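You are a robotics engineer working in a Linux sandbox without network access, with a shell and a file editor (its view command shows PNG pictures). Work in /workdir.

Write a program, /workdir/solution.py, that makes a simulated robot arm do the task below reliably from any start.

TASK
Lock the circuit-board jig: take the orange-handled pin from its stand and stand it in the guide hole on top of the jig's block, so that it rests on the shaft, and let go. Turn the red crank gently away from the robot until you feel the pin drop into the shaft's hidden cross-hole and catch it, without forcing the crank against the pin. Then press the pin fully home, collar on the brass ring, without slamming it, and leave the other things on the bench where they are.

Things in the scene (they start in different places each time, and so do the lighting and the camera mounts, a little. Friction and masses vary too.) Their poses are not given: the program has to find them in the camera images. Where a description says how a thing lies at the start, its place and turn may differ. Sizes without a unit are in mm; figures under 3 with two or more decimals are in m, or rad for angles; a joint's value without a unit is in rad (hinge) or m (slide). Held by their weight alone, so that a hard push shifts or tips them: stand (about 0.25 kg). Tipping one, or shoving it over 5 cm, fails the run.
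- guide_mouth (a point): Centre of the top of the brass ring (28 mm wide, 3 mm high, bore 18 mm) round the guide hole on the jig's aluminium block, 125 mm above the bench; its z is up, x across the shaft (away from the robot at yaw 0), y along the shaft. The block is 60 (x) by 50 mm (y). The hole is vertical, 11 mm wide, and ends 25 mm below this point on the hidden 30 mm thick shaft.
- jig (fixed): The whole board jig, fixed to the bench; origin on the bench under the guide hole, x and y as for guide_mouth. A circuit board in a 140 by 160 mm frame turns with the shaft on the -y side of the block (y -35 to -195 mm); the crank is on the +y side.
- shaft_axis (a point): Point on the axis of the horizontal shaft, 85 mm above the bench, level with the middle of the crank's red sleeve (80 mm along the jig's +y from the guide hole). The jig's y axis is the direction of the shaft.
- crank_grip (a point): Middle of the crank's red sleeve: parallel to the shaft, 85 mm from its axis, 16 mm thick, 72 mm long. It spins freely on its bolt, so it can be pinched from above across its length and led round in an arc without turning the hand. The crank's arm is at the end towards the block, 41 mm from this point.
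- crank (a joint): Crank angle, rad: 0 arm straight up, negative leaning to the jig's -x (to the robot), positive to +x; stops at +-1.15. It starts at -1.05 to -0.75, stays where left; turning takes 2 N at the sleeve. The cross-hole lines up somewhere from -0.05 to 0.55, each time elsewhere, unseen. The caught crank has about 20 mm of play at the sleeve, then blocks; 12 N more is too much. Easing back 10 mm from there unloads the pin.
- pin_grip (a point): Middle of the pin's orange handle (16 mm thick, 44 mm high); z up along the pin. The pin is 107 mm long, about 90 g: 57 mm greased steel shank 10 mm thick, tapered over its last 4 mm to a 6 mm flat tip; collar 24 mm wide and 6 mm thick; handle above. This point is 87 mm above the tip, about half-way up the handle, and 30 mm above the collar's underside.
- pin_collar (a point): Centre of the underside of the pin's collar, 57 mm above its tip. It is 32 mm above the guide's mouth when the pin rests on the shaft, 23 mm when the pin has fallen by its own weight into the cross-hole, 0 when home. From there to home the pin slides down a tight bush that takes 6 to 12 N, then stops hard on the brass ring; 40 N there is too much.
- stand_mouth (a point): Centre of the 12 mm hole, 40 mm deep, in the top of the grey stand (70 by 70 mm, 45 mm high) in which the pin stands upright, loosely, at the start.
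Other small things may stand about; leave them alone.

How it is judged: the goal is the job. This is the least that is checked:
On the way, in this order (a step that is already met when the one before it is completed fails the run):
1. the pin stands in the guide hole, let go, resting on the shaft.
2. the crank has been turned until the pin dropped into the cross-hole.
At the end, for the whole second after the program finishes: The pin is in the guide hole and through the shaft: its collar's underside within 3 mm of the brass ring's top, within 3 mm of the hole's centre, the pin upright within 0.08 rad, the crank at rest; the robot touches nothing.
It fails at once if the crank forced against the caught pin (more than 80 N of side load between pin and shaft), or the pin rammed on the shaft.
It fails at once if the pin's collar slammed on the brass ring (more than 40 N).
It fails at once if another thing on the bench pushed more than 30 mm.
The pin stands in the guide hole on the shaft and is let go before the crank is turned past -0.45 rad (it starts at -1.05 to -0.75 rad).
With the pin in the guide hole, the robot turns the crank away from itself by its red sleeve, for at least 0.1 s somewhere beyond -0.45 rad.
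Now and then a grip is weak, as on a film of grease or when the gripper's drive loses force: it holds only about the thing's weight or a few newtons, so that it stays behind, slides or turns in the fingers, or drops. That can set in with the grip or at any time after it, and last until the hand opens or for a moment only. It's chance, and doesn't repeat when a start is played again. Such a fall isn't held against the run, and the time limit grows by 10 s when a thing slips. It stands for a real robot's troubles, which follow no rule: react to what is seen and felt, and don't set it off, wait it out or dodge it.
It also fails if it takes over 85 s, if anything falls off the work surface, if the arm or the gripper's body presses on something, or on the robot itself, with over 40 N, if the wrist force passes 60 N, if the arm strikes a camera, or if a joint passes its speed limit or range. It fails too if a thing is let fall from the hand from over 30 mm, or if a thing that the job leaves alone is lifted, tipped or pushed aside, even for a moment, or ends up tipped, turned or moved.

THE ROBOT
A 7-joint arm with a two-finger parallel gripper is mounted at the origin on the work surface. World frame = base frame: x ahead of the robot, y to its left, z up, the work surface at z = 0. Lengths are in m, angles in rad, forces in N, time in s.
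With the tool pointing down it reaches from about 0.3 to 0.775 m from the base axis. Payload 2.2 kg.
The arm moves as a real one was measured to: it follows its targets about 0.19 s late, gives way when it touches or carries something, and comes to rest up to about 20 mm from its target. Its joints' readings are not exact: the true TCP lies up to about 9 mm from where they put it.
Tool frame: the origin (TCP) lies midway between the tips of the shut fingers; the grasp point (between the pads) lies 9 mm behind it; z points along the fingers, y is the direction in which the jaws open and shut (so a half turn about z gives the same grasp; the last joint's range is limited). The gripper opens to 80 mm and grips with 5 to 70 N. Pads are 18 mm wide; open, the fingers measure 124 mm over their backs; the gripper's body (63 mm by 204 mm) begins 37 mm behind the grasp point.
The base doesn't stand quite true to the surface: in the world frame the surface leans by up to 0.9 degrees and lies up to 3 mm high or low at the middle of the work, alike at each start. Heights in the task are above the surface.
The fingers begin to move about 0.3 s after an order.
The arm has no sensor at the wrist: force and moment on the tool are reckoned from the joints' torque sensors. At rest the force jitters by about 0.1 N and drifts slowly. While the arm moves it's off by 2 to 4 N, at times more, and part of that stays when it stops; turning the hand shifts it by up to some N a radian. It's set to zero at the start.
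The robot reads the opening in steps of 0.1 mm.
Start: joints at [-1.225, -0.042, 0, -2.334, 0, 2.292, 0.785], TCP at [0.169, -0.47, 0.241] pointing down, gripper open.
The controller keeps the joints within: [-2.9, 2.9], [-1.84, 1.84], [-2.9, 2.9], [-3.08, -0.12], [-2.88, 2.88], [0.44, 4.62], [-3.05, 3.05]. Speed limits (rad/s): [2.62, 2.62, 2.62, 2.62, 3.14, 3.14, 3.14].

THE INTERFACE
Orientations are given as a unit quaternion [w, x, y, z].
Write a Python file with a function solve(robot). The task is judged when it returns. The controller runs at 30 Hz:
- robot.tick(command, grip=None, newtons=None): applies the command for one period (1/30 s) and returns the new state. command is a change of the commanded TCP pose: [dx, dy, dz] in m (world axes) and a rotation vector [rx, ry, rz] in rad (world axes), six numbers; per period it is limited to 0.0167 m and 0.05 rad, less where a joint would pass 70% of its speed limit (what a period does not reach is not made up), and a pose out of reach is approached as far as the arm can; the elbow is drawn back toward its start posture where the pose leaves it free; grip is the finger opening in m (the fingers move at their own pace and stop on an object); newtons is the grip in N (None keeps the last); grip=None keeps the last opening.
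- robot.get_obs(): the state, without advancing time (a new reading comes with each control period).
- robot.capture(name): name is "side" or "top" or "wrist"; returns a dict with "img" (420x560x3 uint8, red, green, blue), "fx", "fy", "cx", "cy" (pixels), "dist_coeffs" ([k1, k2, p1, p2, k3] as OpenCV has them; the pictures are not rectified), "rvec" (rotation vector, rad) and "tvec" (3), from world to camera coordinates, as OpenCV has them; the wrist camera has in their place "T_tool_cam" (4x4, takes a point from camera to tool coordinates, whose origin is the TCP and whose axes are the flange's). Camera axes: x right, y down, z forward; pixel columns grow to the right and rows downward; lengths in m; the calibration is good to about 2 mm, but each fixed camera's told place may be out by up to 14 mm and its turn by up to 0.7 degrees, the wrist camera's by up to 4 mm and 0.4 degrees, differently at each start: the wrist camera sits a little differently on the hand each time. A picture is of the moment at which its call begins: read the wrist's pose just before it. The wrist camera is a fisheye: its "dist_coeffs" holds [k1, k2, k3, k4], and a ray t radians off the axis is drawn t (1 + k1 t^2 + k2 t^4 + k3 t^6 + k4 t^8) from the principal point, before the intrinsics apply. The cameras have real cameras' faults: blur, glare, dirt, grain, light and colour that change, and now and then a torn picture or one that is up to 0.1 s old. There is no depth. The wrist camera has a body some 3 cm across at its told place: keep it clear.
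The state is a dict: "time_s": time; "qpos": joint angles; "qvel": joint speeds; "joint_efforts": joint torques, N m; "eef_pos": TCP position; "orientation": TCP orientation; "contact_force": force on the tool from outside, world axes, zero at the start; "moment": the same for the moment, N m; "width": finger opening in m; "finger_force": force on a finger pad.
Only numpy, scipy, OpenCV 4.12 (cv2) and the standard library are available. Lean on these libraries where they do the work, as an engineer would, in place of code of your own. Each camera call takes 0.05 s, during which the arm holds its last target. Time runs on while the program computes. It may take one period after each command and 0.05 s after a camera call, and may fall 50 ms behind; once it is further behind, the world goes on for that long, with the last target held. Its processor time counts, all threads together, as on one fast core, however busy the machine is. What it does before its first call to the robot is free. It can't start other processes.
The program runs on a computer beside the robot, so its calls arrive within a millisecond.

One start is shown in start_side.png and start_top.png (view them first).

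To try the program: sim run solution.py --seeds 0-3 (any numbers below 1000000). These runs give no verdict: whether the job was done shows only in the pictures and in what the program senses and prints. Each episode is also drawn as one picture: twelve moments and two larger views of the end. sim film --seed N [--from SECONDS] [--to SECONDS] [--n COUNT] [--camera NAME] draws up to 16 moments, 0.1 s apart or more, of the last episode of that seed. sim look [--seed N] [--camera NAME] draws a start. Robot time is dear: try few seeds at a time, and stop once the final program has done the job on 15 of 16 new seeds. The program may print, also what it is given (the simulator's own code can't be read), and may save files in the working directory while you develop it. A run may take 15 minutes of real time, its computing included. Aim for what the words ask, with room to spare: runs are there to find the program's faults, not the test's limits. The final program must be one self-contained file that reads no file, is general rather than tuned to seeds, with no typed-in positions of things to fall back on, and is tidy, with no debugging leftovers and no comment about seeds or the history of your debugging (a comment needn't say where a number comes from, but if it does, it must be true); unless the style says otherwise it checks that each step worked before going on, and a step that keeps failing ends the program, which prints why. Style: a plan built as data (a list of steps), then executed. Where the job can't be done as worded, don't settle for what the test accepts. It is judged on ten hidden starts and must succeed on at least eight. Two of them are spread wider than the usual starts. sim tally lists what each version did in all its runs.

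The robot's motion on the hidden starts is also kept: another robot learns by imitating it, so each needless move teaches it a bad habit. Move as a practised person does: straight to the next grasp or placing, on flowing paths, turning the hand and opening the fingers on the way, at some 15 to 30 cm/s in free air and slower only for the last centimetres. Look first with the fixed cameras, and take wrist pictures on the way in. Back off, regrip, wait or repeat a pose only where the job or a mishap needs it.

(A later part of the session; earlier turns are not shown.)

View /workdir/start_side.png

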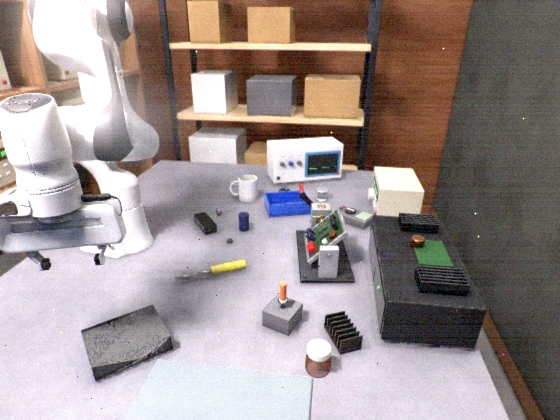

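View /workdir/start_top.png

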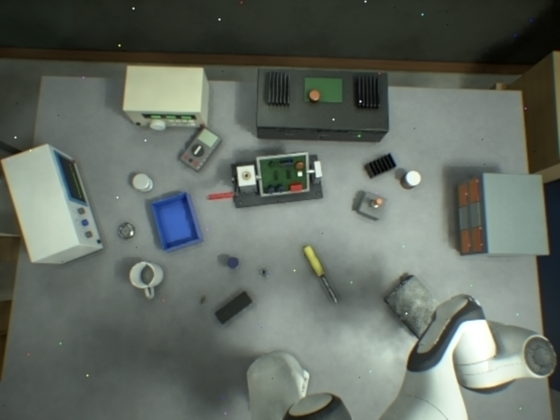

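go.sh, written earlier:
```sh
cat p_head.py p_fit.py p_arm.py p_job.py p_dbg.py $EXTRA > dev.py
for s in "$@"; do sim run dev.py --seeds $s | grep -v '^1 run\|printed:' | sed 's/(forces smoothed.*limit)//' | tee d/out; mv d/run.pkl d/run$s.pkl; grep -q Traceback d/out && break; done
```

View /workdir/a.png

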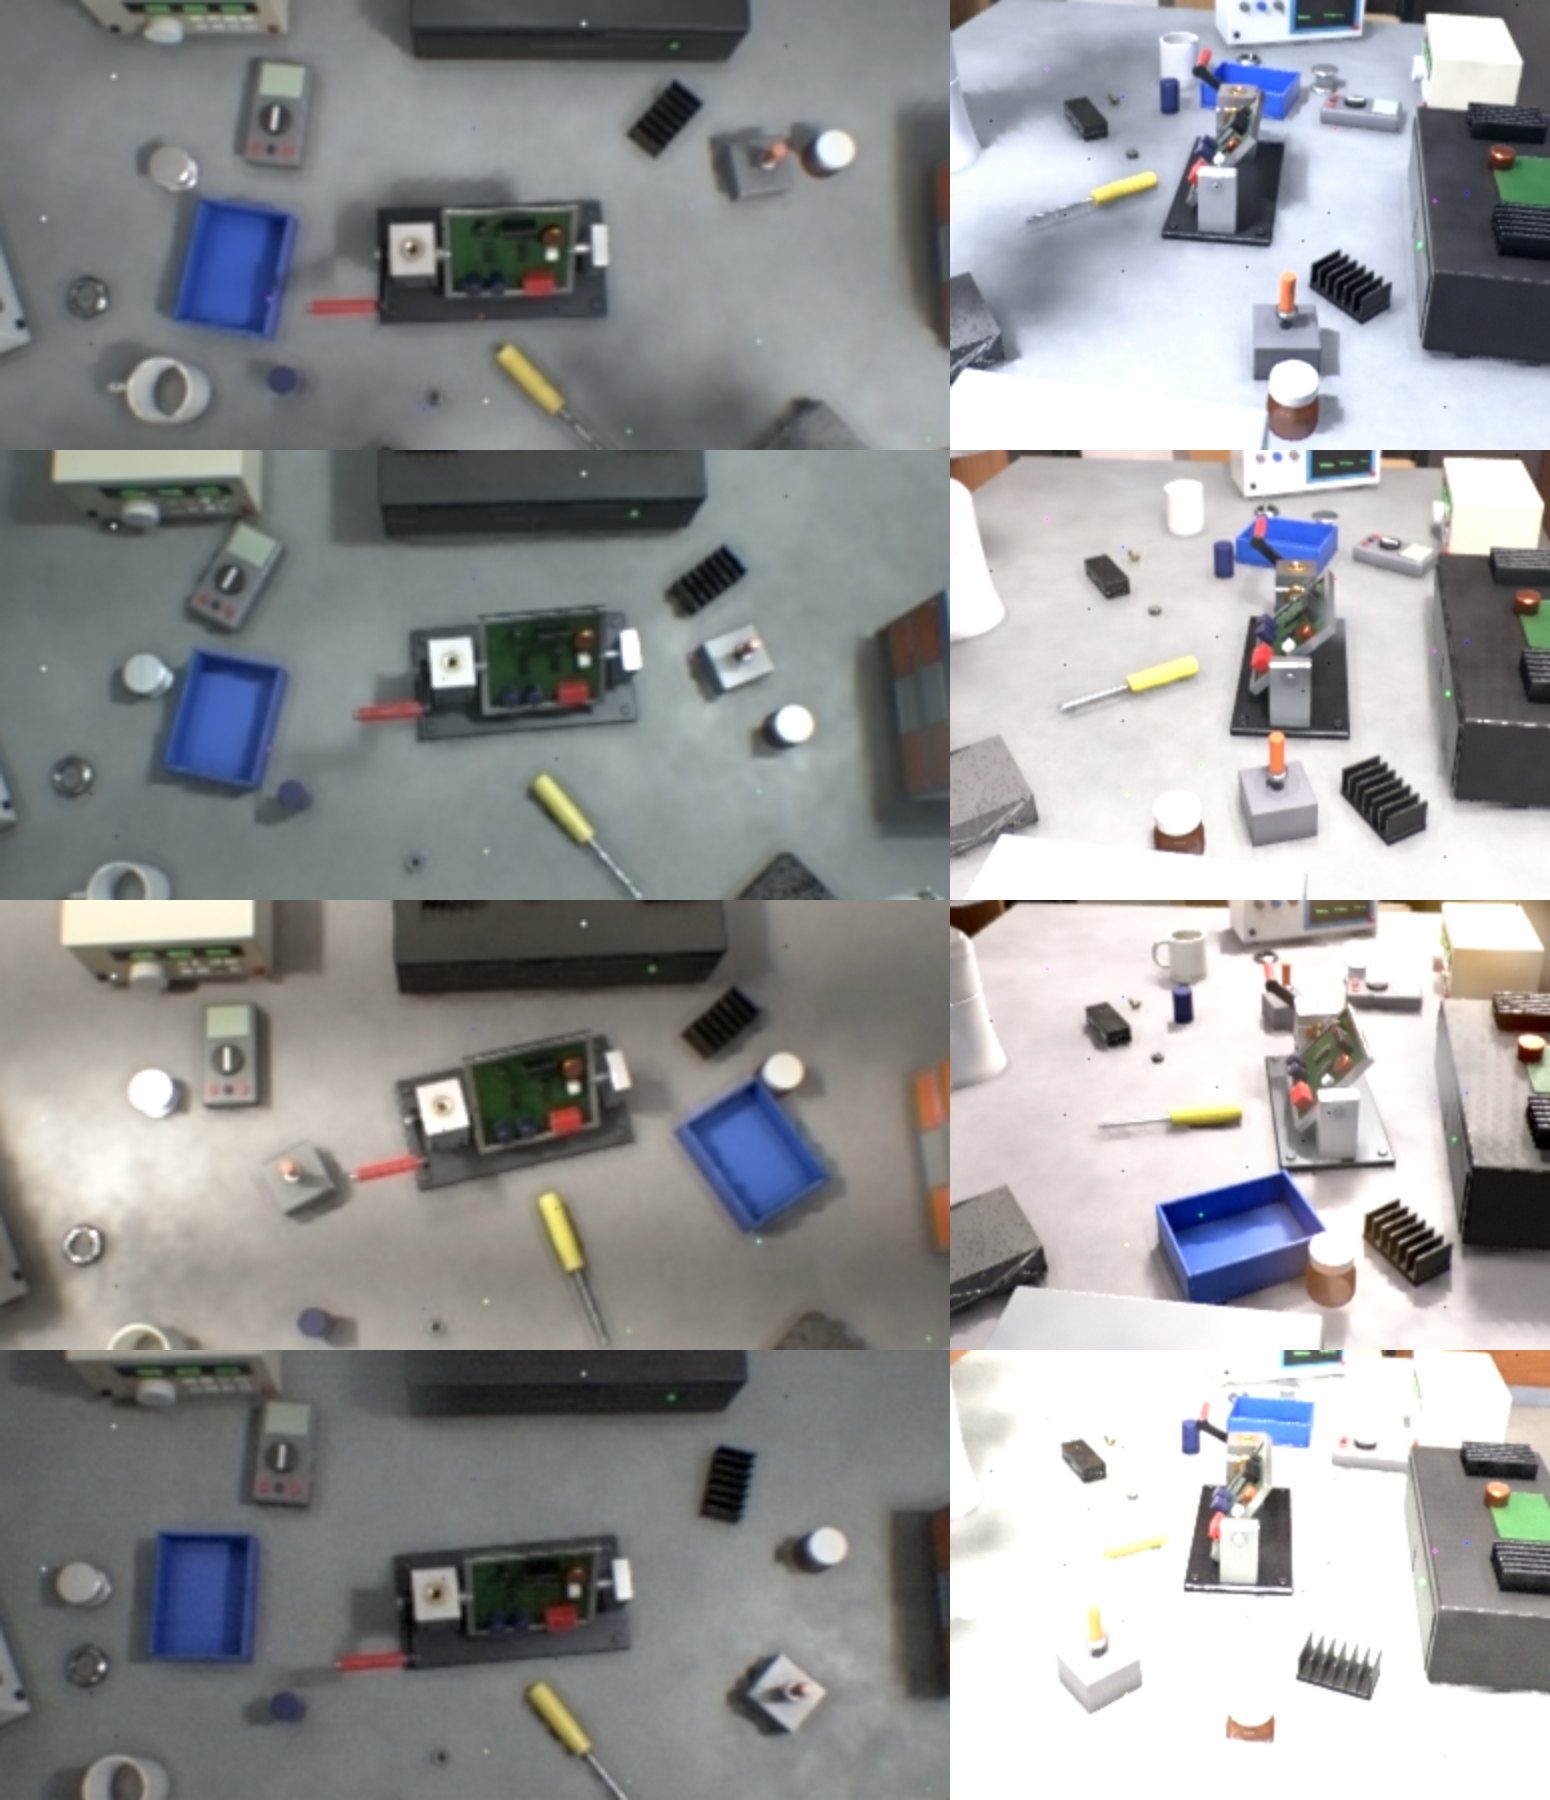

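```bash
cd /workdir; for s in 101 102 132 143; do sim run cap.py --seeds $s >/dev/null; mv d/cap.pkl d/cap$s.pkl; done
python3 - <<'E'
s=open('p_head.py').read()
a=s.index("def find_pin(");b=s.index("def handle_match")
s=s[:a]+'''def find_pin(top, side, jig, tcp):
    """Places that may be the standing pin's grip point, likeliest first, each with its possible error."""
    step = 0.003
    grid = level_grid(REACH_CENTRE + (STAND_TIP_Z + GRIP_H) * UP, 0.33, 0.66, step)
    x, y, _ = np.moveaxis(jig.local(grid), -1, 0)
    on_jig = (abs(x) < 0.085) & (y > -0.215) & (y < 0.045)
    possible = ~on_jig & (abs(np.hypot(grid[..., 0], grid[..., 1]) - REACH_CENTRE[0]) < 0.25)

    def spots(view, strength, floor):
        """Local peaks that are neither the sleeve nor the robot's own hand."""
        for i, j in np.argwhere((strength == ndimage.maximum_filter(strength, 13)) & (strength > floor) & possible):
            if (passes_by(view.eye, grid[i, j], jig.sleeve_line()) > 0.016
                    and passes_by(view.eye, grid[i, j], np.linspace(tcp, tcp + 0.3 * UP, 6)) > 0.11):
                yield i, j

    flat = cv2.GaussianBlur(balanced(top.at(grid)), (0, 0), 1.0)
    orange = orangeness(flat)
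    radius = np.linalg.norm(level_grid(0, 0.036, 0.036, step), axis=2)
    ring = ((radius > 0.024) & (radius < 0.036)).astype(np.float32)
    colour = np.ptp(flat, axis=2) / (flat.max(2) + 25)
    lone = cv2.GaussianBlur(orange, (0, 0), 1.5) - cv2.filter2D(colour + 2 * orange, -1, ring / ring.sum())
    found = []
    for at in spots(top, lone, 0.03):
        confirmed = handle_match(side, grid[at])[0]
        found.append((orange_hue(flat[at]) * min(lone[at] / 0.2, 1) * (1 + confirmed), grid[at], 0.036))
    # Glare can wash the handle out from above; then the side camera alone gives a rougher place.
    flat = cv2.GaussianBlur(balanced(side.at(grid)), (0, 0), 1.5)
    for at in spots(side, orangeness(flat), 0.15):
        score, point = handle_match(side, grid[at])
        ray = point - side.eye
        found.append((0.7 * score * orange_hue(flat[at]), point + ray * (grid[at][2] - point[2]) / ray[2], 0.07))
    found.sort(key=lambda item: -item[0])
    print("cands", [(round(float(s), 2), p[:2].round(3).tolist(), "ts"[d > .05]) for s, p, d in found[:1] + [f for f in found if f[2] > .05][:1] + [f for f in found if np.linalg.norm(f[1] - found[0][1]) > .06][:1]])  #DBG
    return [(place, error) for score, place, error in found if score > 0.15]


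def passes_by(eye, target, points):
    """How close the sight line to the target comes to any of the points."""
    return np.linalg.norm(np.cross(points - eye, unit(target - eye)), axis=1).min()


def orange_hue(colour):
    """1 for orange, less for red."""
    r, g, b = colour
    return np.clip((g - b) / (abs(r - b) + 1) / 0.15, 0.3, 1)


'''+s[b:]
s=s.replace('''def handle_match(view, grip, reach, step):
    """Best match (score, point) for''','''def handle_match(view, grip, reach=0.03, step=0.002):
    """Best match (score from 0 to 1, point) for''').replace("return score.max(), grid","return np.clip((score.max() - 0.55) / 0.25, 0, 1), grid")
s=s.replace('''

REACH_CENTRE =''','''
    def sleeve_line(self):
        half = SLEEVE_HALF * about_z(self.yaw)[:, 1]
        return self.sleeve(self.crank) + np.linspace(-half, half, 9)


REACH_CENTRE =''')
open('p_head.py','w').write(s)
s=open('p_arm.py').read()
s=s.replace("guess, height_sd=0.004):\n        self.point, self.height, self.height_sd = guess, guess[2], height_sd","guess, error=0.036):\n        self.point, self.height, self.error = guess, guess[2], error").replace("self.height_sd]","0.004]").replace("return 0.036 if","return self.error if")
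open('p_arm.py','w').write(s)
s=open('p_job.py').read()
s=s.replace("find_pin(top, side, self.jig)","find_pin(top, side, self.jig, self.arm.pos)").replace("Track(places[0])","Track(*places[0])").replace("Track(self.other_places.pop(0))","Track(*self.other_places.pop(0))")
s=s.replace('''        point, R, share = fit_pose(view, model, start, R, sd''','''        if np.linalg.norm(start - guess) > 0.015:
            start = start + coarse_match(view, model, start, R, level_shifts(0.02), self.behind_hand_or_pin)
        point, R, share = fit_pose(view, model, start, R, sd''')
open('p_job.py','w').write(s)
E
sed -i "s/find_pin(top,side,j)/find_pin(top,side,j,d['obs']['eef_pos'])/" t1.py t7.py; sed -i 's/for s in range(20):/for s in [*range(20),101,102,132,143]:/' t1.py; python3 t1.py | paste - - | sed 's/\[[^(]*0.125\]//' | cut -c1-170;  python3 t7.py | awk '{print $1,$5,$8,$9,$13,$14,$15,$16}' | paste - -
```

View /workdir/b.png

```text
cands [(2.0, [0.573, -0.411], 't'), (0.7, [0.566, -0.413], 's'), (0.34, [0.657, -0.354], 't')]	
100 [(1.13, 't'), (0.7, (0.7, [0.521, 0.248], 's')]	
Traceback (most recent call last):
  File "/workdir/t1.py", line 8, in <module>
    print(s,j.mouth.round(3),round(j.yaw,2),round(j.crank,2),round(j.score,2),j.local(P[0]).round(3),round(t1-t,2),round(time.time()-t1,2))
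                                                                              ~~~~~~~^^^^^^
  File "<string>", line 153, in local
ValueError: setting an array element with a sequence. The requested array has an inhomogeneous shape after 1 dimensions. The detected shape was (2,) + inhomogeneous part.
Traceback (most recent call last):
  File "/workdir/t7.py", line 7, in <module>
    u=top.project(P[0]);I.append(cv2.resize(cv2.getRectSubPix(top.img.astype('u1'),(50,50),tuple(map(float,u)))[...,::-1],None,fx=2.5,fy=2.5))
  File "<string>", line 76, in project
ValueError: setting an array element with a sequence. The requested array has an inhomogeneous shape after 1 dimensions. The detected shape was (2,) + inhomogeneous part.
```

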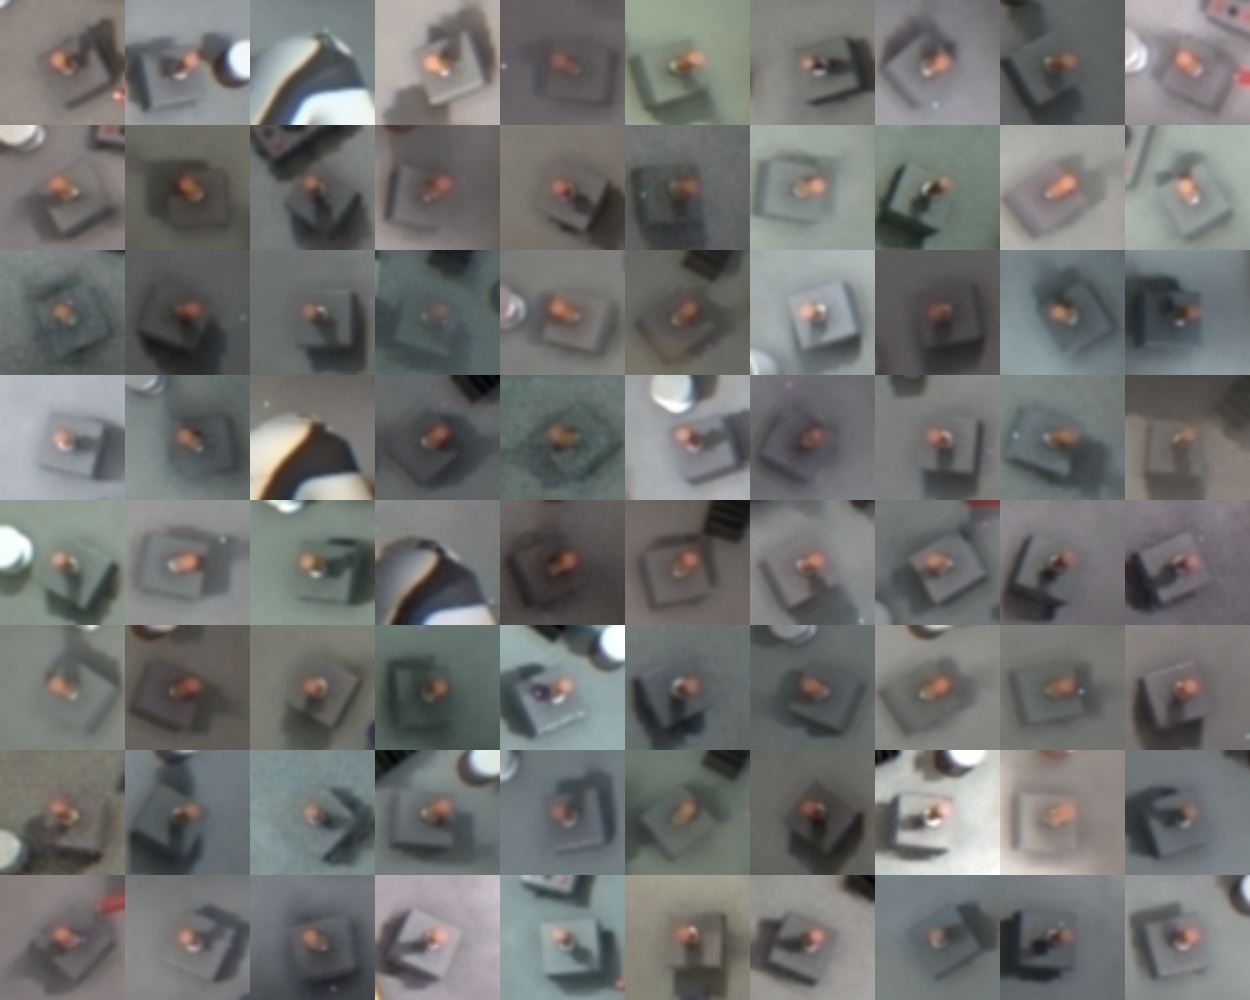

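```bash
cd /workdir; sed -i "s/P\[0\]/P[0][0]/g" t1.py t7.py; python3 t1.py | paste - - | awk -F'\t' '{split($2,a," ");print a[1],$1}';  python3 t7.py | grep "cands \[(0"
```

```text
0 cands [(2.0, [0.573, -0.411], 't'), (0.7, [0.566, -0.413], 's'), (0.34, [0.657, -0.354], 't')]
1 cands [(1.68, [0.513, -0.42], 't'), (0.7, [0.528, -0.455], 's'), (0.54, [0.573, -0.369], 't')]
2 cands [(2.0, [0.573, -0.24], 't'), (0.7, [0.571, -0.239], 's'), (0.6, [0.591, -0.342], 't')]
3 cands [(2.0, [0.405, -0.318], 't'), (0.7, [0.415, -0.314], 's'), (0.28, [0.333, -0.102], 't')]
4 cands [(2.0, [0.537, -0.432], 't'), (0.7, [0.547, -0.441], 's'), (0.65, [0.609, -0.342], 't')]
5 cands [(1.57, [0.549, 0.264], 't'), (0.41, [0.539, 0.259], 's'), (0.51, [0.582, 0.438], 't')]
6 cands [(2.0, [0.51, 0.384], 't'), (0.7, [0.525, 0.379], 's'), (0.61, [0.552, -0.318], 't')]
7 cands [(2.0, [0.516, -0.438], 't'), (0.7, [0.508, -0.433], 's'), (0.39, [0.612, -0.399], 't')]
8 cands [(1.99, [0.525, 0.339], 't'), (0.7, [0.523, 0.309], 's'), (0.32, [0.423, 0.459], 't')]
9 cands [(1.41, [0.435, 0.396], 't'), (0.65, [0.407, 0.382], 's'), (0.37, [0.591, -0.357], 't')]
10 cands [(1.48, [0.408, -0.237], 't'), (0.33, [0.402, -0.212], 's'), (0.47, [0.564, -0.351], 't')]
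11 cands [(2.0, [0.534, 0.414], 't'), (0.7, [0.547, 0.42], 's'), (0.0, [0.307, 0.676], 's')]
12 cands [(1.91, [0.438, -0.228], 't'), (0.6, [0.423, -0.23], 's'), (0.36, [0.534, -0.366], 't')]
13 cands [(2.0, [0.516, -0.258], 't'), (0.7, [0.498, -0.261], 's'), (0.35, [0.603, -0.372], 't')]
14 cands [(1.11, [0.423, 0.216], 't'), (0.14, [0.545, -0.192], 's'), (0.29, [0.573, -0.339], 't')]
15 cands [(2.0, [0.507, 0.249], 't'), (0.7, [0.507, 0.228], 's'), (0.31, [0.573, -0.321], 't')]
16 cands [(1.92, [0.453, -0.261], 't'), (0.7, [0.461, -0.257], 's'), (0.45, [0.573, -0.372], 't')]
17 cands [(1.92, [0.456, 0.387], 't'), (0.66, [0.463, 0.347], 's'), (0.39, [0.54, -0.423], 't')]
18 cands [(2.0, [0.543, -0.318], 't'), (0.7, [0.536, -0.309], 's'), (0.61, [0.567, -0.387], 't')]
19 cands [(1.96, [0.468, 0.33], 't'), (0.7, [0.463, 0.297], 's'), (0.31, [0.342, 0.423], 't')]
101 cands [(1.61, [0.615, -0.36], 't'), (0.7, [0.607, -0.369], 's'), (0.28, [0.624, -0.456], 't')]
102 cands [(0.71, [0.594, -0.375], 't'), (0.7, [0.573, -0.399], 's'), (0.33, [0.273, 0.453], 't')]
132 cands [(1.46, [0.522, 0.219], 't'), (0.16, [0.601, -0.464], 's'), (0.29, [0.615, -0.423], 't')]
143 cands [(0.26, [0.534, 0.516], 't'), (0.18, [0.477, -0.18], 's'), (0.26, [0.609, -0.27], 't')]
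101 1.81 0.04 cands [(0.8, [0.63, -0.375], 't'), (0.7, [0.584, -0.352], 's'), (0.25, [0.318, -0.387], 't')]
102 1.85 0.12 cands [(0.71, [0.579, -0.348], 't'), (0.7, [0.577, -0.373], 's'), (0.33, [0.462, -0.351], 't')]
104 1.82 -0.2 cands [(0.93, [0.528, 0.465], 't'), (0.0, [0.19, 0.762], 's'), (0.35, [0.585, -0.357], 't')]
132 1.88 0.24 cands [(0.76, [0.468, 0.228], 't'), (0.63, [0.536, 0.208], 's'), (0.63, [0.536, 0.208], 's')]
143 1.83 0.08 cands [(0.3, [0.504, 0.516], 't'), (0.0, [0.198, 0.686], 's'), (0.27, [0.579, -0.462], 't')]
```

```bash
cd /workdir; cat > t8.py <<'E'
exec(open('p_head.py').read())
import pickle
d=pickle.load(open('d/cap143.pkl','rb'));top=View(d['top'][0]);side=View(d['side'][0])
g=level_grid(REACH_CENTRE+.092*UP,.33,.66,.003);u=side.project(g);at=peak(-np.linalg.norm(u-[202,295],axis=2));print(g[at],side.img[288:303:2,202],handle_match(side,g[at]),passes_by(side.eye,g[at],np.linspace(d['obs']['eef_pos'],d['obs']['eef_pos']+.3*UP,6)),balanced(side.at(g))[at])
cv2.imwrite('a.png',np.hstack([top.img,side.img])[...,::-1])
E
python3 t8.py
```

View /workdir/a.png

```text
[ 0.381 -0.384  0.092] [[255. 255. 215.]
 [255. 255. 196.]
 [255. 246. 149.]
 [255. 243. 145.]
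 [255. 246. 149.]
 [255. 242. 143.]
 [255. 245. 146.]
 [255. 247. 151.]] (np.float32(0.17101526), array([ 0.381, -0.384,  0.084])) 0.2537159437565337 [249.27763 242.28203 152.6185 ]
[ WARN:0@0.294] global loadsave.cpp:1063 imwrite_ Unsupported depth image for selected encoder is fallbacked to CV_8U.
```

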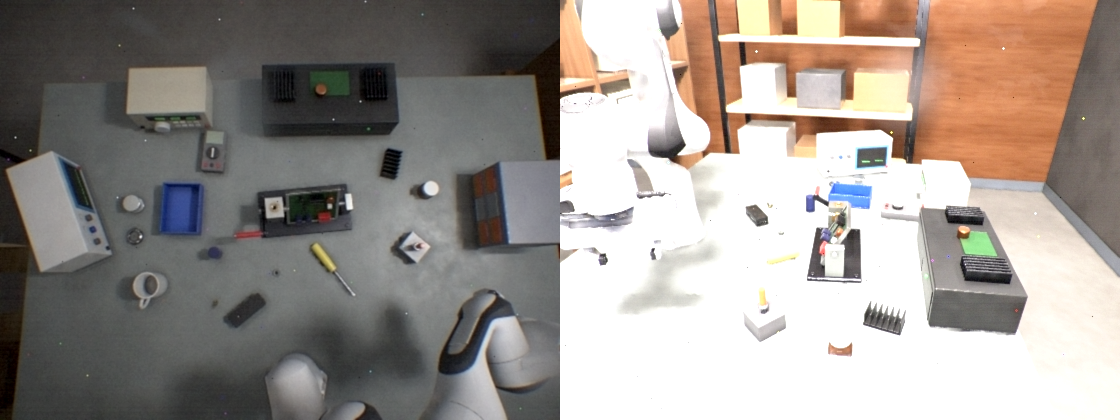

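```bash
cd /workdir; python3 - <<'E'
s=open('p_head.py').read()
s=s.replace("    return np.maximum(np.minimum(r - b, 2 * (r - g)), 0) / (r + 25)","    clipped = np.clip(3 * (r - 230), 0, 50)        # overexposed orange shows as yellow\n    return np.maximum(np.minimum(r - b, 2 * (r + clipped - g)), 0) / (r + 25)")
s=s.replace("len(unclipped) > 50","len(unclipped) > 0.3 * len(pixels)")
open('p_head.py','w').write(s)
E
python3 t1.py | paste - - | awk -F'\t' '{split($2,a," ");print a[1],$1}' | tail -14;  python3 t7.py | grep "cands \[(0"; bash go.sh 143 102 132 177
```

View /workdir/b.png

```text
10 cands [(1.0, [0.408, -0.237], 't'), (0.0, [0.399, -0.202], 's'), (0.51, [0.393, -0.069], 't')]
11 cands [(2.0, [0.534, 0.414], 't'), (0.7, [0.547, 0.42], 's'), (0.0, [0.307, 0.676], 's')]
12 cands [(1.91, [0.438, -0.228], 't'), (0.6, [0.423, -0.23], 's'), (0.36, [0.534, -0.366], 't')]
13 cands [(2.0, [0.516, -0.258], 't'), (0.7, [0.498, -0.261], 's'), (0.35, [0.603, -0.372], 't')]
14 cands [(1.11, [0.423, 0.216], 't'), (0.14, [0.545, -0.192], 's'), (0.29, [0.573, -0.339], 't')]
15 cands [(2.0, [0.507, 0.249], 't'), (0.7, [0.507, 0.228], 's'), (0.31, [0.573, -0.321], 't')]
16 cands [(1.92, [0.453, -0.261], 't'), (0.7, [0.461, -0.257], 's'), (0.45, [0.573, -0.372], 't')]
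17 cands [(1.92, [0.456, 0.387], 't'), (0.66, [0.463, 0.347], 's'), (0.39, [0.54, -0.423], 't')]
18 cands [(2.0, [0.543, -0.318], 't'), (0.7, [0.536, -0.309], 's'), (0.9, [0.381, -0.093], 't')]
19 cands [(1.96, [0.468, 0.33], 't'), (0.7, [0.463, 0.297], 's'), (0.31, [0.342, 0.423], 't')]
101 cands [(1.61, [0.615, -0.36], 't'), (0.7, [0.607, -0.369], 's'), (0.28, [0.624, -0.456], 't')]
102 cands [(0.71, [0.594, -0.375], 't'), (0.7, [0.572, -0.396], 's'), (0.33, [0.273, 0.453], 't')]
132 cands [(1.48, [0.522, 0.219], 't'), (0.16, [0.601, -0.464], 's'), (0.29, [0.615, -0.423], 't')]
143 cands [(0.7, [0.383, -0.391], 's'), (0.7, [0.383, -0.391], 's'), (0.26, [0.534, 0.516], 't')]
101 1.81 0.04 cands [(0.8, [0.63, -0.375], 't'), (0.7, [0.584, -0.352], 's'), (0.25, [0.318, -0.387], 't')]
102 1.85 0.12 cands [(0.71, [0.579, -0.348], 't'), (0.7, [0.576, -0.371], 's'), (0.33, [0.462, -0.351], 't')]
132 1.88 0.24 cands [(0.76, [0.468, 0.228], 't'), (0.64, [0.535, 0.213], 's'), (0.64, [0.535, 0.213], 's')]
143 1.83 0.08 cands [(0.7, [0.379, -0.348], 's'), (0.7, [0.379, -0.348], 's'), (0.3, [0.504, 0.516], 't')]
seed 143: ran (27.88 s, 0.53 s of it while the program computed)
  peaks : {'wrist_N': 28.97, 'joint_speed': 0.4}
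    cands [(0.7, [0.383, -0.391], 's'), (0.7, [0.383, -0.391], 's'), (0.26, [0.534, 0.516], 't')]
    mount [-0.4 -1.  -3.3] 0.7
    entry [ 0.1 -1.6 -3.2] depth 21.3 off [  0.3  -1.8 -21.3] [-2.2 -3.1  7.5] hold [-0.2 -0.1 -7.8] [ 0.049 -0.003 -0.999]
    crank -1.028 -1.009 [ 0.8  0.4 -0.1]
    caught 0.795 rise 3.6 push 5.3 True
    eased 12.4
    22.5 s, press the pin home: the hand met something on its way
    24.6 s, press the pin home: the hand met something on its way
    26.5 s, press the pin home: the hand met something on its way
    Giving up, because the hand met something on its way.
seed 143 drawn, picture: /workdir/pics/film_49_143.png
seed 102: ran (23.42 s, 0.47 s of it while the program computed)
  peaks : {'wrist_N': 13.73, 'joint_speed': 0.38}
    cands [(0.71, [0.594, -0.375], 't'), (0.7, [0.572, -0.396], 's'), (0.33, [0.273, 0.453], 't')]
    mount [-1.6  0.3 -4.5] 0.96
    entry [ 1.2 -0.3 -3.7] depth 23.5 off [  0.8   0.6 -23.4] [-2.5  1.9  5. ] hold [ -0.1  -0.6 -15.1] [ 0.015 -0.    -1.   ]
    crank -0.744 -0.739 [-1.4 -0.3  1.1]
    caught 0.74 rise 3.5 push 4.3 True
    eased 11.2
    travel 22.2 stop 2.0 gap nan sliding 6.1
    The jig is locked after 22.1 s.
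seed 102 drawn, picture: /workdir/pics/film_50_102.png
seed 132: ran (27.26 s, 0.44 s of it while the program computed)
  peaks : {'wrist_N': 28.72, 'joint_speed': 0.29}
    cands [(1.48, [0.522, 0.219], 't'), (0.16, [0.601, -0.464], 's'), (0.29, [0.615, -0.423], 't')]
    mount [-0.8 -1.8  1.9] 0.62
    entry [ 0.  -0.7 -3.1] depth 24.6 off [  0.3  -0.3 -24.7] [-0.8 -1.4  4.8] hold [-0.4 -0.3 -5.4] [ 0.012  0.004 -1.   ]
    crank -0.856 -0.847 [ 0.6 -0.2  0.1]
    caught 0.6 rise 3.6 push 4.4 True
    eased 13.2
    21.7 s, press the pin home: the hand met something on its way
    23.8 s, press the pin home: the hand met something on its way
    26.0 s, press the pin home: the hand met something on its way
    Giving up, because the hand met something on its way.
seed 132 drawn, picture: /workdir/pics/film_51_132.png
seed 177: ran (22.16 s, 0.46 s of it while the program computed)
  peaks : {'wrist_N': 12.98, 'joint_speed': 0.3}
    cands [(0.95, [0.417, 0.165], 't'), (0.01, [0.645, 0.185], 's'), (0.29, [0.621, -0.405], 't')]
    mount [-1.6 -1.  -1.5] 0.96
    entry [ 0.1  0.  -3.8] depth 23.6 off [  0.6  -0.1 -23.6] [-2.  -0.1  2.6] hold [ 0.3 -0.5 -8.2] [ 0.01  -0.006 -1.   ]
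    crank -0.876 -0.866 [ 1.2 -0.4 -0.5]
    caught 0.401 rise 5.0 push 5.3 True
    eased 16.1
    travel 22.3 stop 2.9 gap 2.1 sliding 6.5
    The jig is locked after 20.9 s.
seed 177 drawn, picture: /workdir/pics/film_52_177.png
```

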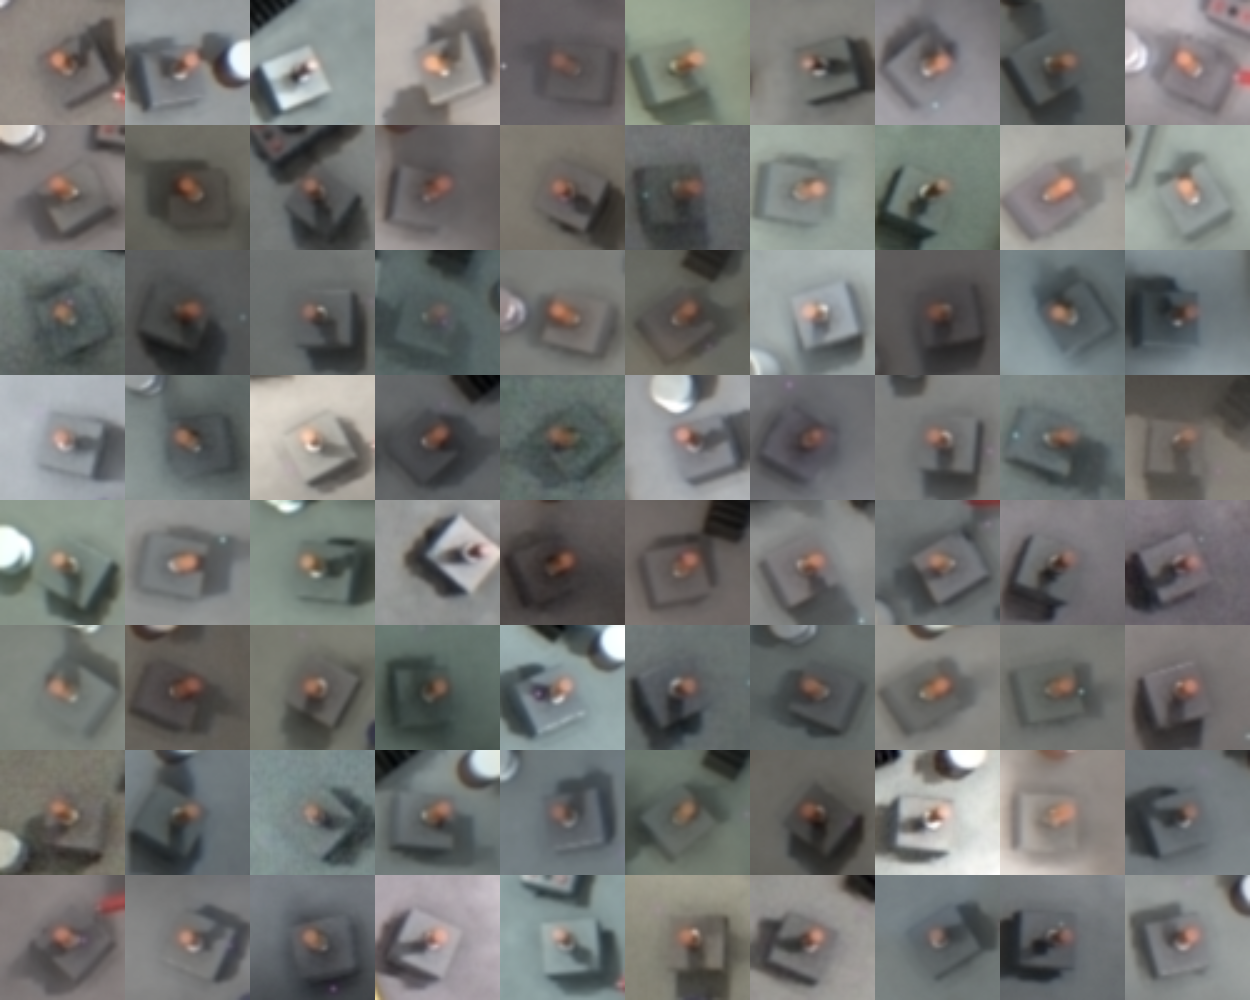

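```bash
cd /workdir; python3 - <<'E'
s=open('p_arm.py').read()
s=s.replace('''    def move_to(self, goal):
        self.glide(lambda: [goal], end_speed=0.04)''','''    def move_to(self, goal, rest=None):
        self.glide(lambda: [goal], end_speed=0.04, rest=rest)''')
s=s.replace("watch=None, turn_span=(0, 0.8)):","watch=None,\n              turn_span=(0, 0.8), rest=None):")
s=s.replace("of the way.\n","of the way.\n        A move that starts in contact needs `rest`, the force reading in free air, to tell a bump from it.\n")
s=s.replace("rest, clock, next_look = self.force(12), 0.0,","rest = self.force(12) if rest is None else rest\n        clock, next_look = 0.0,")
open('p_arm.py','w').write(s)
s=open('p_job.py').read()
s=s.replace("arm.move_to(above + 0.015 * UP)","arm.move_to(above + 0.015 * UP, rest)").replace("(depth + 0.011) * UP)","(depth + 0.011) * UP, rest)")
open('p_job.py','w').write(s)
s=open('p_head.py').read()
s=s.replace("def orangeness(img):","def orangeness(img, overexposure=0):").replace("    clipped = np.clip(3 * (r - 230), 0, 50)        #","    clipped = np.clip(3 * (r - 240), 0, overexposure)      #").replace("spots(side, orangeness(flat), 0.15)","spots(side, orangeness(flat, 45), 0.15)").replace("match(orangeness(balanced(view.at(grid))), bar","match(orangeness(balanced(view.at(grid)), 45), bar")
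open('p_head.py','w').write(s)
E
python3 t1.py | paste - - | awk -F'\t' '{split($2,a," ");print a[1],$1}' | egrep '^(10|18|102|143) '; for s in 143 102 132; do python3 sh.py $s | grep -v 'crank\|press' | sed 's/ the pin//; s/ in the guide//; s/| sleev.*//' ; done; python3 sh.py 143 10 12 19 22 28 31
```

View /workdir/a.png

```text
10 cands [(1.0, [0.408, -0.237], 't'), (0.0, [0.428, -0.145], 's'), (0.47, [0.564, -0.351], 't')]
18 cands [(2.0, [0.543, -0.318], 't'), (0.7, [0.536, -0.309], 's'), (0.61, [0.567, -0.387], 't')]
102 cands [(0.71, [0.594, -0.375], 't'), (0.7, [0.572, -0.396], 's'), (0.33, [0.273, 0.453], 't')]
143 cands [(0.7, [0.383, -0.391], 's'), (0.7, [0.383, -0.391], 's'), (0.26, [0.534, 0.516], 't')]
0 take 0.71 v0.00 [ 169. -470.  237.]
1 take 0.96 v0.07 [ 174. -470.  237.]
2 take 1.21 v0.24 [ 212. -454.  237.]
3 take 1.46 v0.19 [ 231. -447.  239.]
4 take 1.71 v0.17 [ 258. -434.  242.] | handl [ 386.8 -371.    93. ] 0.94
5 take 1.96 v0.23 [ 279. -427.  242.] | handl [ 386.5 -370.8   91. ] 1.00
6 take 2.21 v0.16 [ 307. -409.  239.] | handl [ 385.4 -373.9   98.2] 0.85
7 take 2.46 v0.22 [ 329. -398.  237.] | handl [ 384.9 -375.1   97. ] 0.96
8 take 2.71 v0.16 [ 351. -387.  232.] | handl [ 381.9 -379.4   85.1] 0.83
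9 take 2.96 v0.20 [ 372. -376.  223.] | handl [ 383.3 -380.2   93.8] 0.81
10 take 3.21 v0.20 [ 383. -375.  204.] | handl [ 383.9 -380.6   95.5] 0.71
11 take 3.46 v0.23 [ 387. -377.  158.] | handl [ 385.4 -382.    95.8] 0.85
12 take 3.71 v0.08 [ 386. -376.  126.] | handl [ 387.3 -382.4   95.6] 0.94
13 take 3.96 v0.06 [ 386. -376.  109.] | handl [ 388.1 -383.2   93.8] 0.92
14 take 4.21 v0.03 [ 384. -378.  100.] | handl [ 388.  -382.2   94.6] 0.87
15 carry 5.06 v0.00 [ 386. -377.   94.] | held [-0.1 -0.2 -9. ] [ 0.006 -0.001] 0.64
16 carry 5.31 v0.02 [ 387. -378.   95.] | held [ -0.2   1.2 -10.8] [ 0.018 -0.002] 0.34
17 carry 5.56 v0.09 [ 389. -380.  112.] | held [ -0.1  -0.  -10.3] [ 0.002 -0.001] 0.79
18 carry 5.81 v0.11 [ 388. -379.  138.] | held [-0.2 -0.1 -9.3] [ 0.008 -0.001] 0.64
19 carry 6.06 v0.16 [ 386. -377.  172.] | held [-0.2 -0.3 -8.9] [ 0.032 -0.001] 0.61
20 carry 6.31 v0.21 [ 387. -377.  224.] | held [-0.1 -0.1 -8.6] [ 0.031 -0.   ] 0.77
21 carry 6.56 v0.21 [ 397. -351.  254.] | held [-0.1 -0.1 -8.2] [ 0.029 -0.001] 0.78
22 carry 6.81 v0.23 [ 416. -285.  262.] | held [-0.2  0.3 -8.6] [ 0.024 -0.002] 0.56
23 carry 7.06 v0.28 [ 428. -224.  268.] | held [-0.2  0.3 -8.9] [ 0.03  -0.002] 0.59
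24 carry 7.31 v0.21 [ 445. -158.  267.] | held [-0.1 -0.  -8.4] [ 0.035 -0.002] 0.64
25 carry 7.56 v0.28 [460. -97. 268.] | held [-0.2 -0.  -8. ] [ 0.034 -0.002] 0.66 | block [505.   54.9 124.4] 0.92
26 carry 7.81 v0.21 [471. -33. 267.] | held [-0.2 -0.1 -7.9] [ 0.034 -0.002] 0.63 | block [506.3  54.8 127.2] 0.84 
27 carry 8.06 v0.22 [490.  21. 262.] | held [-0.1  0.1 -8.8] [ 0.015 -0.004] 0.63 | block [507.3  55.3 125.4] 0.82 
28 carry 8.31 v0.10 [504.  53. 251.] | held [-0.2 -0.4 -7.4] [ 0.046 -0.003] 0.59 | block [508.4  56.1 126.8] 0.57 
29 carry 8.56 v0.07 [509.  58. 232.] | held [-0.2 -0.5 -7.5] [ 0.044 -0.001] 0.46 | block [508.2  55.9 127.3] 0.68 
30 stand 8.84 v0.04 [510.  59. 220.] | held [-0.2  0.1 -7.5] [ 0.046 -0.003] 0.47 | block [508.3  55.9 126.9] 0.65
31 stand 9.09 v0.03 [509.  58. 213.] | held [-0.2  0.1 -8. ] [ 0.049 -0.003] 0.57 | block [508.2  56.  126.6] 0.65
32 stand 9.34 v0.04 [507.  59. 203.] | held [-0.3 -0.4 -7.8] [ 0.052 -0.002] 0.63 | block [508.2  56.2 127. ] 0.65
33 stand 9.59 v0.04 [507.  58. 195.] | held [-0.2 -0.1 -8.4] [ 0.055 -0.003] 0.59
34 stand 9.84 v0.03 [508.  57. 186.] | held [-0.2 -0.2 -7.8] [ 0.054 -0.004] 0.61
35 stand 10.03 v0.01 [508.  57. 183.] | held [-0.1 -0.1 -8.4] [ 0.05  -0.003] 0.67
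0 take 0.66 v0.00 [ 169. -470.  237.]
1 take 0.91 v0.06 [ 174. -470.  237.]
2 take 1.16 v0.30 [ 218. -456.  239.]
3 take 1.41 v0.22 [ 263. -447.  239.]
4 take 2.46 v0.25 [ 428. -412.  239.] | handl [ 575.5 -375.1   89.2] 0.56
5 take 2.71 v0.20 [ 463. -404.  236.] | handl [ 574.2 -377.3   90. ] 0.63
6 take 2.96 v0.21 [ 489. -397.  234.] | handl [ 574.  -379.    88.9] 0.71
7 take 3.21 v0.24 [ 527. -386.  228.] | handl [ 572.9 -381.4   88.4] 0.77
8 take 3.46 v0.20 [ 569. -376.  206.] | handl [ 569.8 -393.6   95.9] 0.58
9 take 3.71 v0.19 [ 574. -381.  160.] | handl [ 569.  -395.5   97.6] 0.40
10 take 3.96 v0.11 [ 577. -380.  123.] | handl [ 570.6 -381.3   95.3] 0.50
11 take 4.21 v0.06 [ 573. -381.  105.] | handl [ 571.1 -379.9   96.1] 0.31
12 take 4.46 v0.04 [ 573. -378.   92.] | handl [ 573.2 -371.6   92.7] 0.21
13 carry 5.31 v0.00 [ 572. -378.   84.] | held [ -0.3  -0.6 -14.3] [0.001 0.001] 0.62
14 carry 5.56 v0.02 [ 573. -379.   86.] | held [ -0.2  -0.6 -14.7] [ 0.001 -0.   ] 0.57
15 carry 5.81 v0.09 [ 575. -380.  103.] | held [ -0.3  -0.7 -14.9] [ 0.009 -0.001] 0.64
16 carry 6.06 v0.10 [ 574. -380.  129.] | held [ -0.3  -0.6 -15.7] [ 0.001 -0.001] 0.70
17 carry 6.31 v0.16 [ 572. -379.  163.] | held [ -0.3  -0.7 -15. ] [0.019 0.001] 0.84
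18 carry 6.56 v0.22 [ 572. -378.  214.] | held [ -0.3  -0.7 -15.1] [0.016 0.   ] 0.86
19 carry 6.81 v0.17 [ 575. -357.  246.] | held [ -0.3  -0.6 -14.7] [0.018 0.   ] 0.90
20 carry 7.06 v0.27 [ 576. -291.  256.] | held [ -0.2  -0.5 -15.9] [0.007 0.   ] 0.81
21 carry 7.31 v0.26 [ 568. -229.  263.] | held [ -0.3  -0.6 -14.1] [0.021 0.   ] 0.76
22 carry 7.56 v0.25 [ 568. -158.  260.] | held [ -0.2  -0.6 -15.7] [0.014 0.002] 0.74 | block [553.7   0.  125.4] 0.87
23 carry 7.81 v0.26 [564. -99. 260.] | held [ -0.2  -0.6 -15.5] [ 0.011 -0.   ] 0.82 | block [554.7  -0.5 123.9] 0.95 
24 carry 8.06 v0.19 [557. -40. 256.] | held [ -0.2  -0.6 -15.6] [0.012 0.001] 0.81 | block [556.2  -2.  124.1] 0.93 
25 carry 8.31 v0.12 [554.  -6. 249.] | held [ -0.2  -0.5 -15.2] [0.016 0.   ] 0.78 | block [557.1  -3.5 121.4] 0.92 
26 carry 8.56 v0.08 [552.  -0. 231.] | held [ -0.2  -0.6 -14.7] [0.026 0.001] 0.68 | block [557.2  -3.7 121.7] 0.82 
27 stand 8.84 v0.04 [555.   1. 213.] | held [ -0.1  -0.6 -14.7] [0.015 0.   ] 0.75 | block [556.9  -3.5 122.2] 0.89
28 stand 9.09 v0.03 [557.  -1. 207.] | held [ -0.1  -0.5 -15.1] [ 0.006 -0.   ] 0.57 | block [556.9  -3.5 122.2] 0.84
29 stand 9.34 v0.03 [558.   0. 198.] | held [ -0.1  -0.5 -15.7] [-0.012 -0.002] 0.56 | block [556.8  -2.8 122.8] 0.85
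30 stand 9.59 v0.03 [558.  -0. 192.] | held [ -0.1  -0.6 -15.1] [ 0.013 -0.   ] 0.67
31 stand 9.84 v0.04 [558.   0. 183.] | held [ -0.2  -0.5 -15.2] [ 0.017 -0.001] 0.76
32 stand 10.09 v0.03 [558.   0. 175.] | held [ -0.2  -0.6 -14.6] [ 0.02 -0.  ] 0.74
33 stand 10.21 v0.00 [559.   0. 174.] | held [ -0.1  -0.6 -16.2] [0.013 0.   ] 0.72
0 take 0.68 v0.00 [ 169. -470.  237.]
1 take 0.93 v0.06 [ 172. -468.  235.]
2 take 1.18 v0.28 [ 196. -431.  235.]
3 take 1.43 v0.32 [ 224. -366.  242.]
4 take 3.27 v0.34 [430.  43. 237.] | handl [512.5 227.2  88.2] 0.63
5 take 3.52 v0.30 [458.  99. 231.] | handl [514.6 226.1  87.5] 0.67
6 take 3.77 v0.26 [482. 161. 225.] | handl [515.3 224.1  89.1] 0.77
7 take 4.03 v0.22 [508. 214. 208.] | handl [515.7 221.7  87.1] 1.00
8 take 4.28 v0.20 [516. 225. 163.] | handl [515.4 220.6  85.5] 1.00
9 take 4.53 v0.13 [518. 226. 124.] | handl [515.3 221.5  88.5] 1.00
10 take 4.78 v0.07 [517. 224. 103.] | handl [515.2 222.2  89.3] 1.00
11 take 5.03 v0.04 [515. 225.  91.] | handl [515.2 222.1  89.1] 1.00
12 carry 5.91 v0.00 [515. 224.  82.] | held [-0.3  0.6 -9. ] [ 0.015 -0.003] 0.68
13 carry 6.16 v0.02 [516. 224.  83.] | held [-0.3  0.7 -9.1] [ 0.013 -0.003] 0.72
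14 carry 6.41 v0.09 [517. 225.  99.] | held [-0.3  0.2 -8. ] [ 0.022 -0.004] 0.65
15 carry 6.66 v0.10 [517. 224. 126.] | held [-0.3 -0.1 -6.4] [-0.031 -0.003] 0.71
16 carry 6.91 v0.16 [515. 223. 160.] | held [-0.3 -0.1 -5.8] [0.012 0.   ] 0.73
17 carry 7.16 v0.23 [515. 223. 213.] | held [-0.3 -0.1 -5.6] [0.012 0.003] 0.68
18 carry 7.41 v0.17 [519. 207. 256.] | held [-0.4 -0.4 -5.3] [0.013 0.003] 0.65
19 carry 7.66 v0.25 [540. 150. 268.] | held [-0.4 -0.3 -5.5] [0.012 0.003] 0.56
20 carry 7.91 v0.23 [555.  92. 271.] | held [-0.3  0.  -5.8] [0.005 0.004] 0.72 | block [578.3  34.9 129.2] 1.00 
21 carry 8.16 v0.14 [572.  45. 264.] | held [-0.3 -0.3 -5.5] [0.011 0.003] 0.65 | block [578.5  32.3 124.1] 0.98 
22 carry 8.41 v0.08 [579.  38. 246.] | held [-0.4 -0.3 -5.4] [0.012 0.004] 0.66 | block [578.3  32.2 124.3] 0.94 
23 carry 8.66 v0.06 [582.  35. 229.] | held [-0.4 -0.3 -5.3] [0.023 0.004] 0.60 | block [578.3  32.8 123.9] 0.97 
24 stand 8.84 v0.04 [579.  35. 222.] | held [-0.4 -0.4 -5.1] [0.015 0.005] 0.62 | block [578.4  32.7 123.9] 0.98
25 stand 9.09 v0.05 [578.  34. 217.] | held [-0.4 -0.4 -5.1] [0.012 0.004] 0.62 | block [578.3  32.8 123.8] 0.97
26 stand 9.34 v0.03 [578.  34. 207.] | held [-0.4 -0.3 -4.9] [0.024 0.004] 0.55 | block [578.3  33.2 123.7] 0.94
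27 stand 9.59 v0.04 [579.  35. 200.] | held [-0.3 -0.4 -5.4] [0.006 0.005] 0.62
28 stand 9.84 v0.04 [579.  35. 191.] | held [-0.3 -0.3 -5.8] [0.005 0.005] 0.72
29 stand 10.09 v0.03 [579.  35. 183.] | held [-0.2 -0.2 -5.9] [0.003 0.004] 0.87
30 stand 10.21 v0.01 [579.  35. 182.] | held [-0.2 -0.2 -5.9] [0.002 0.005] 0.84
```

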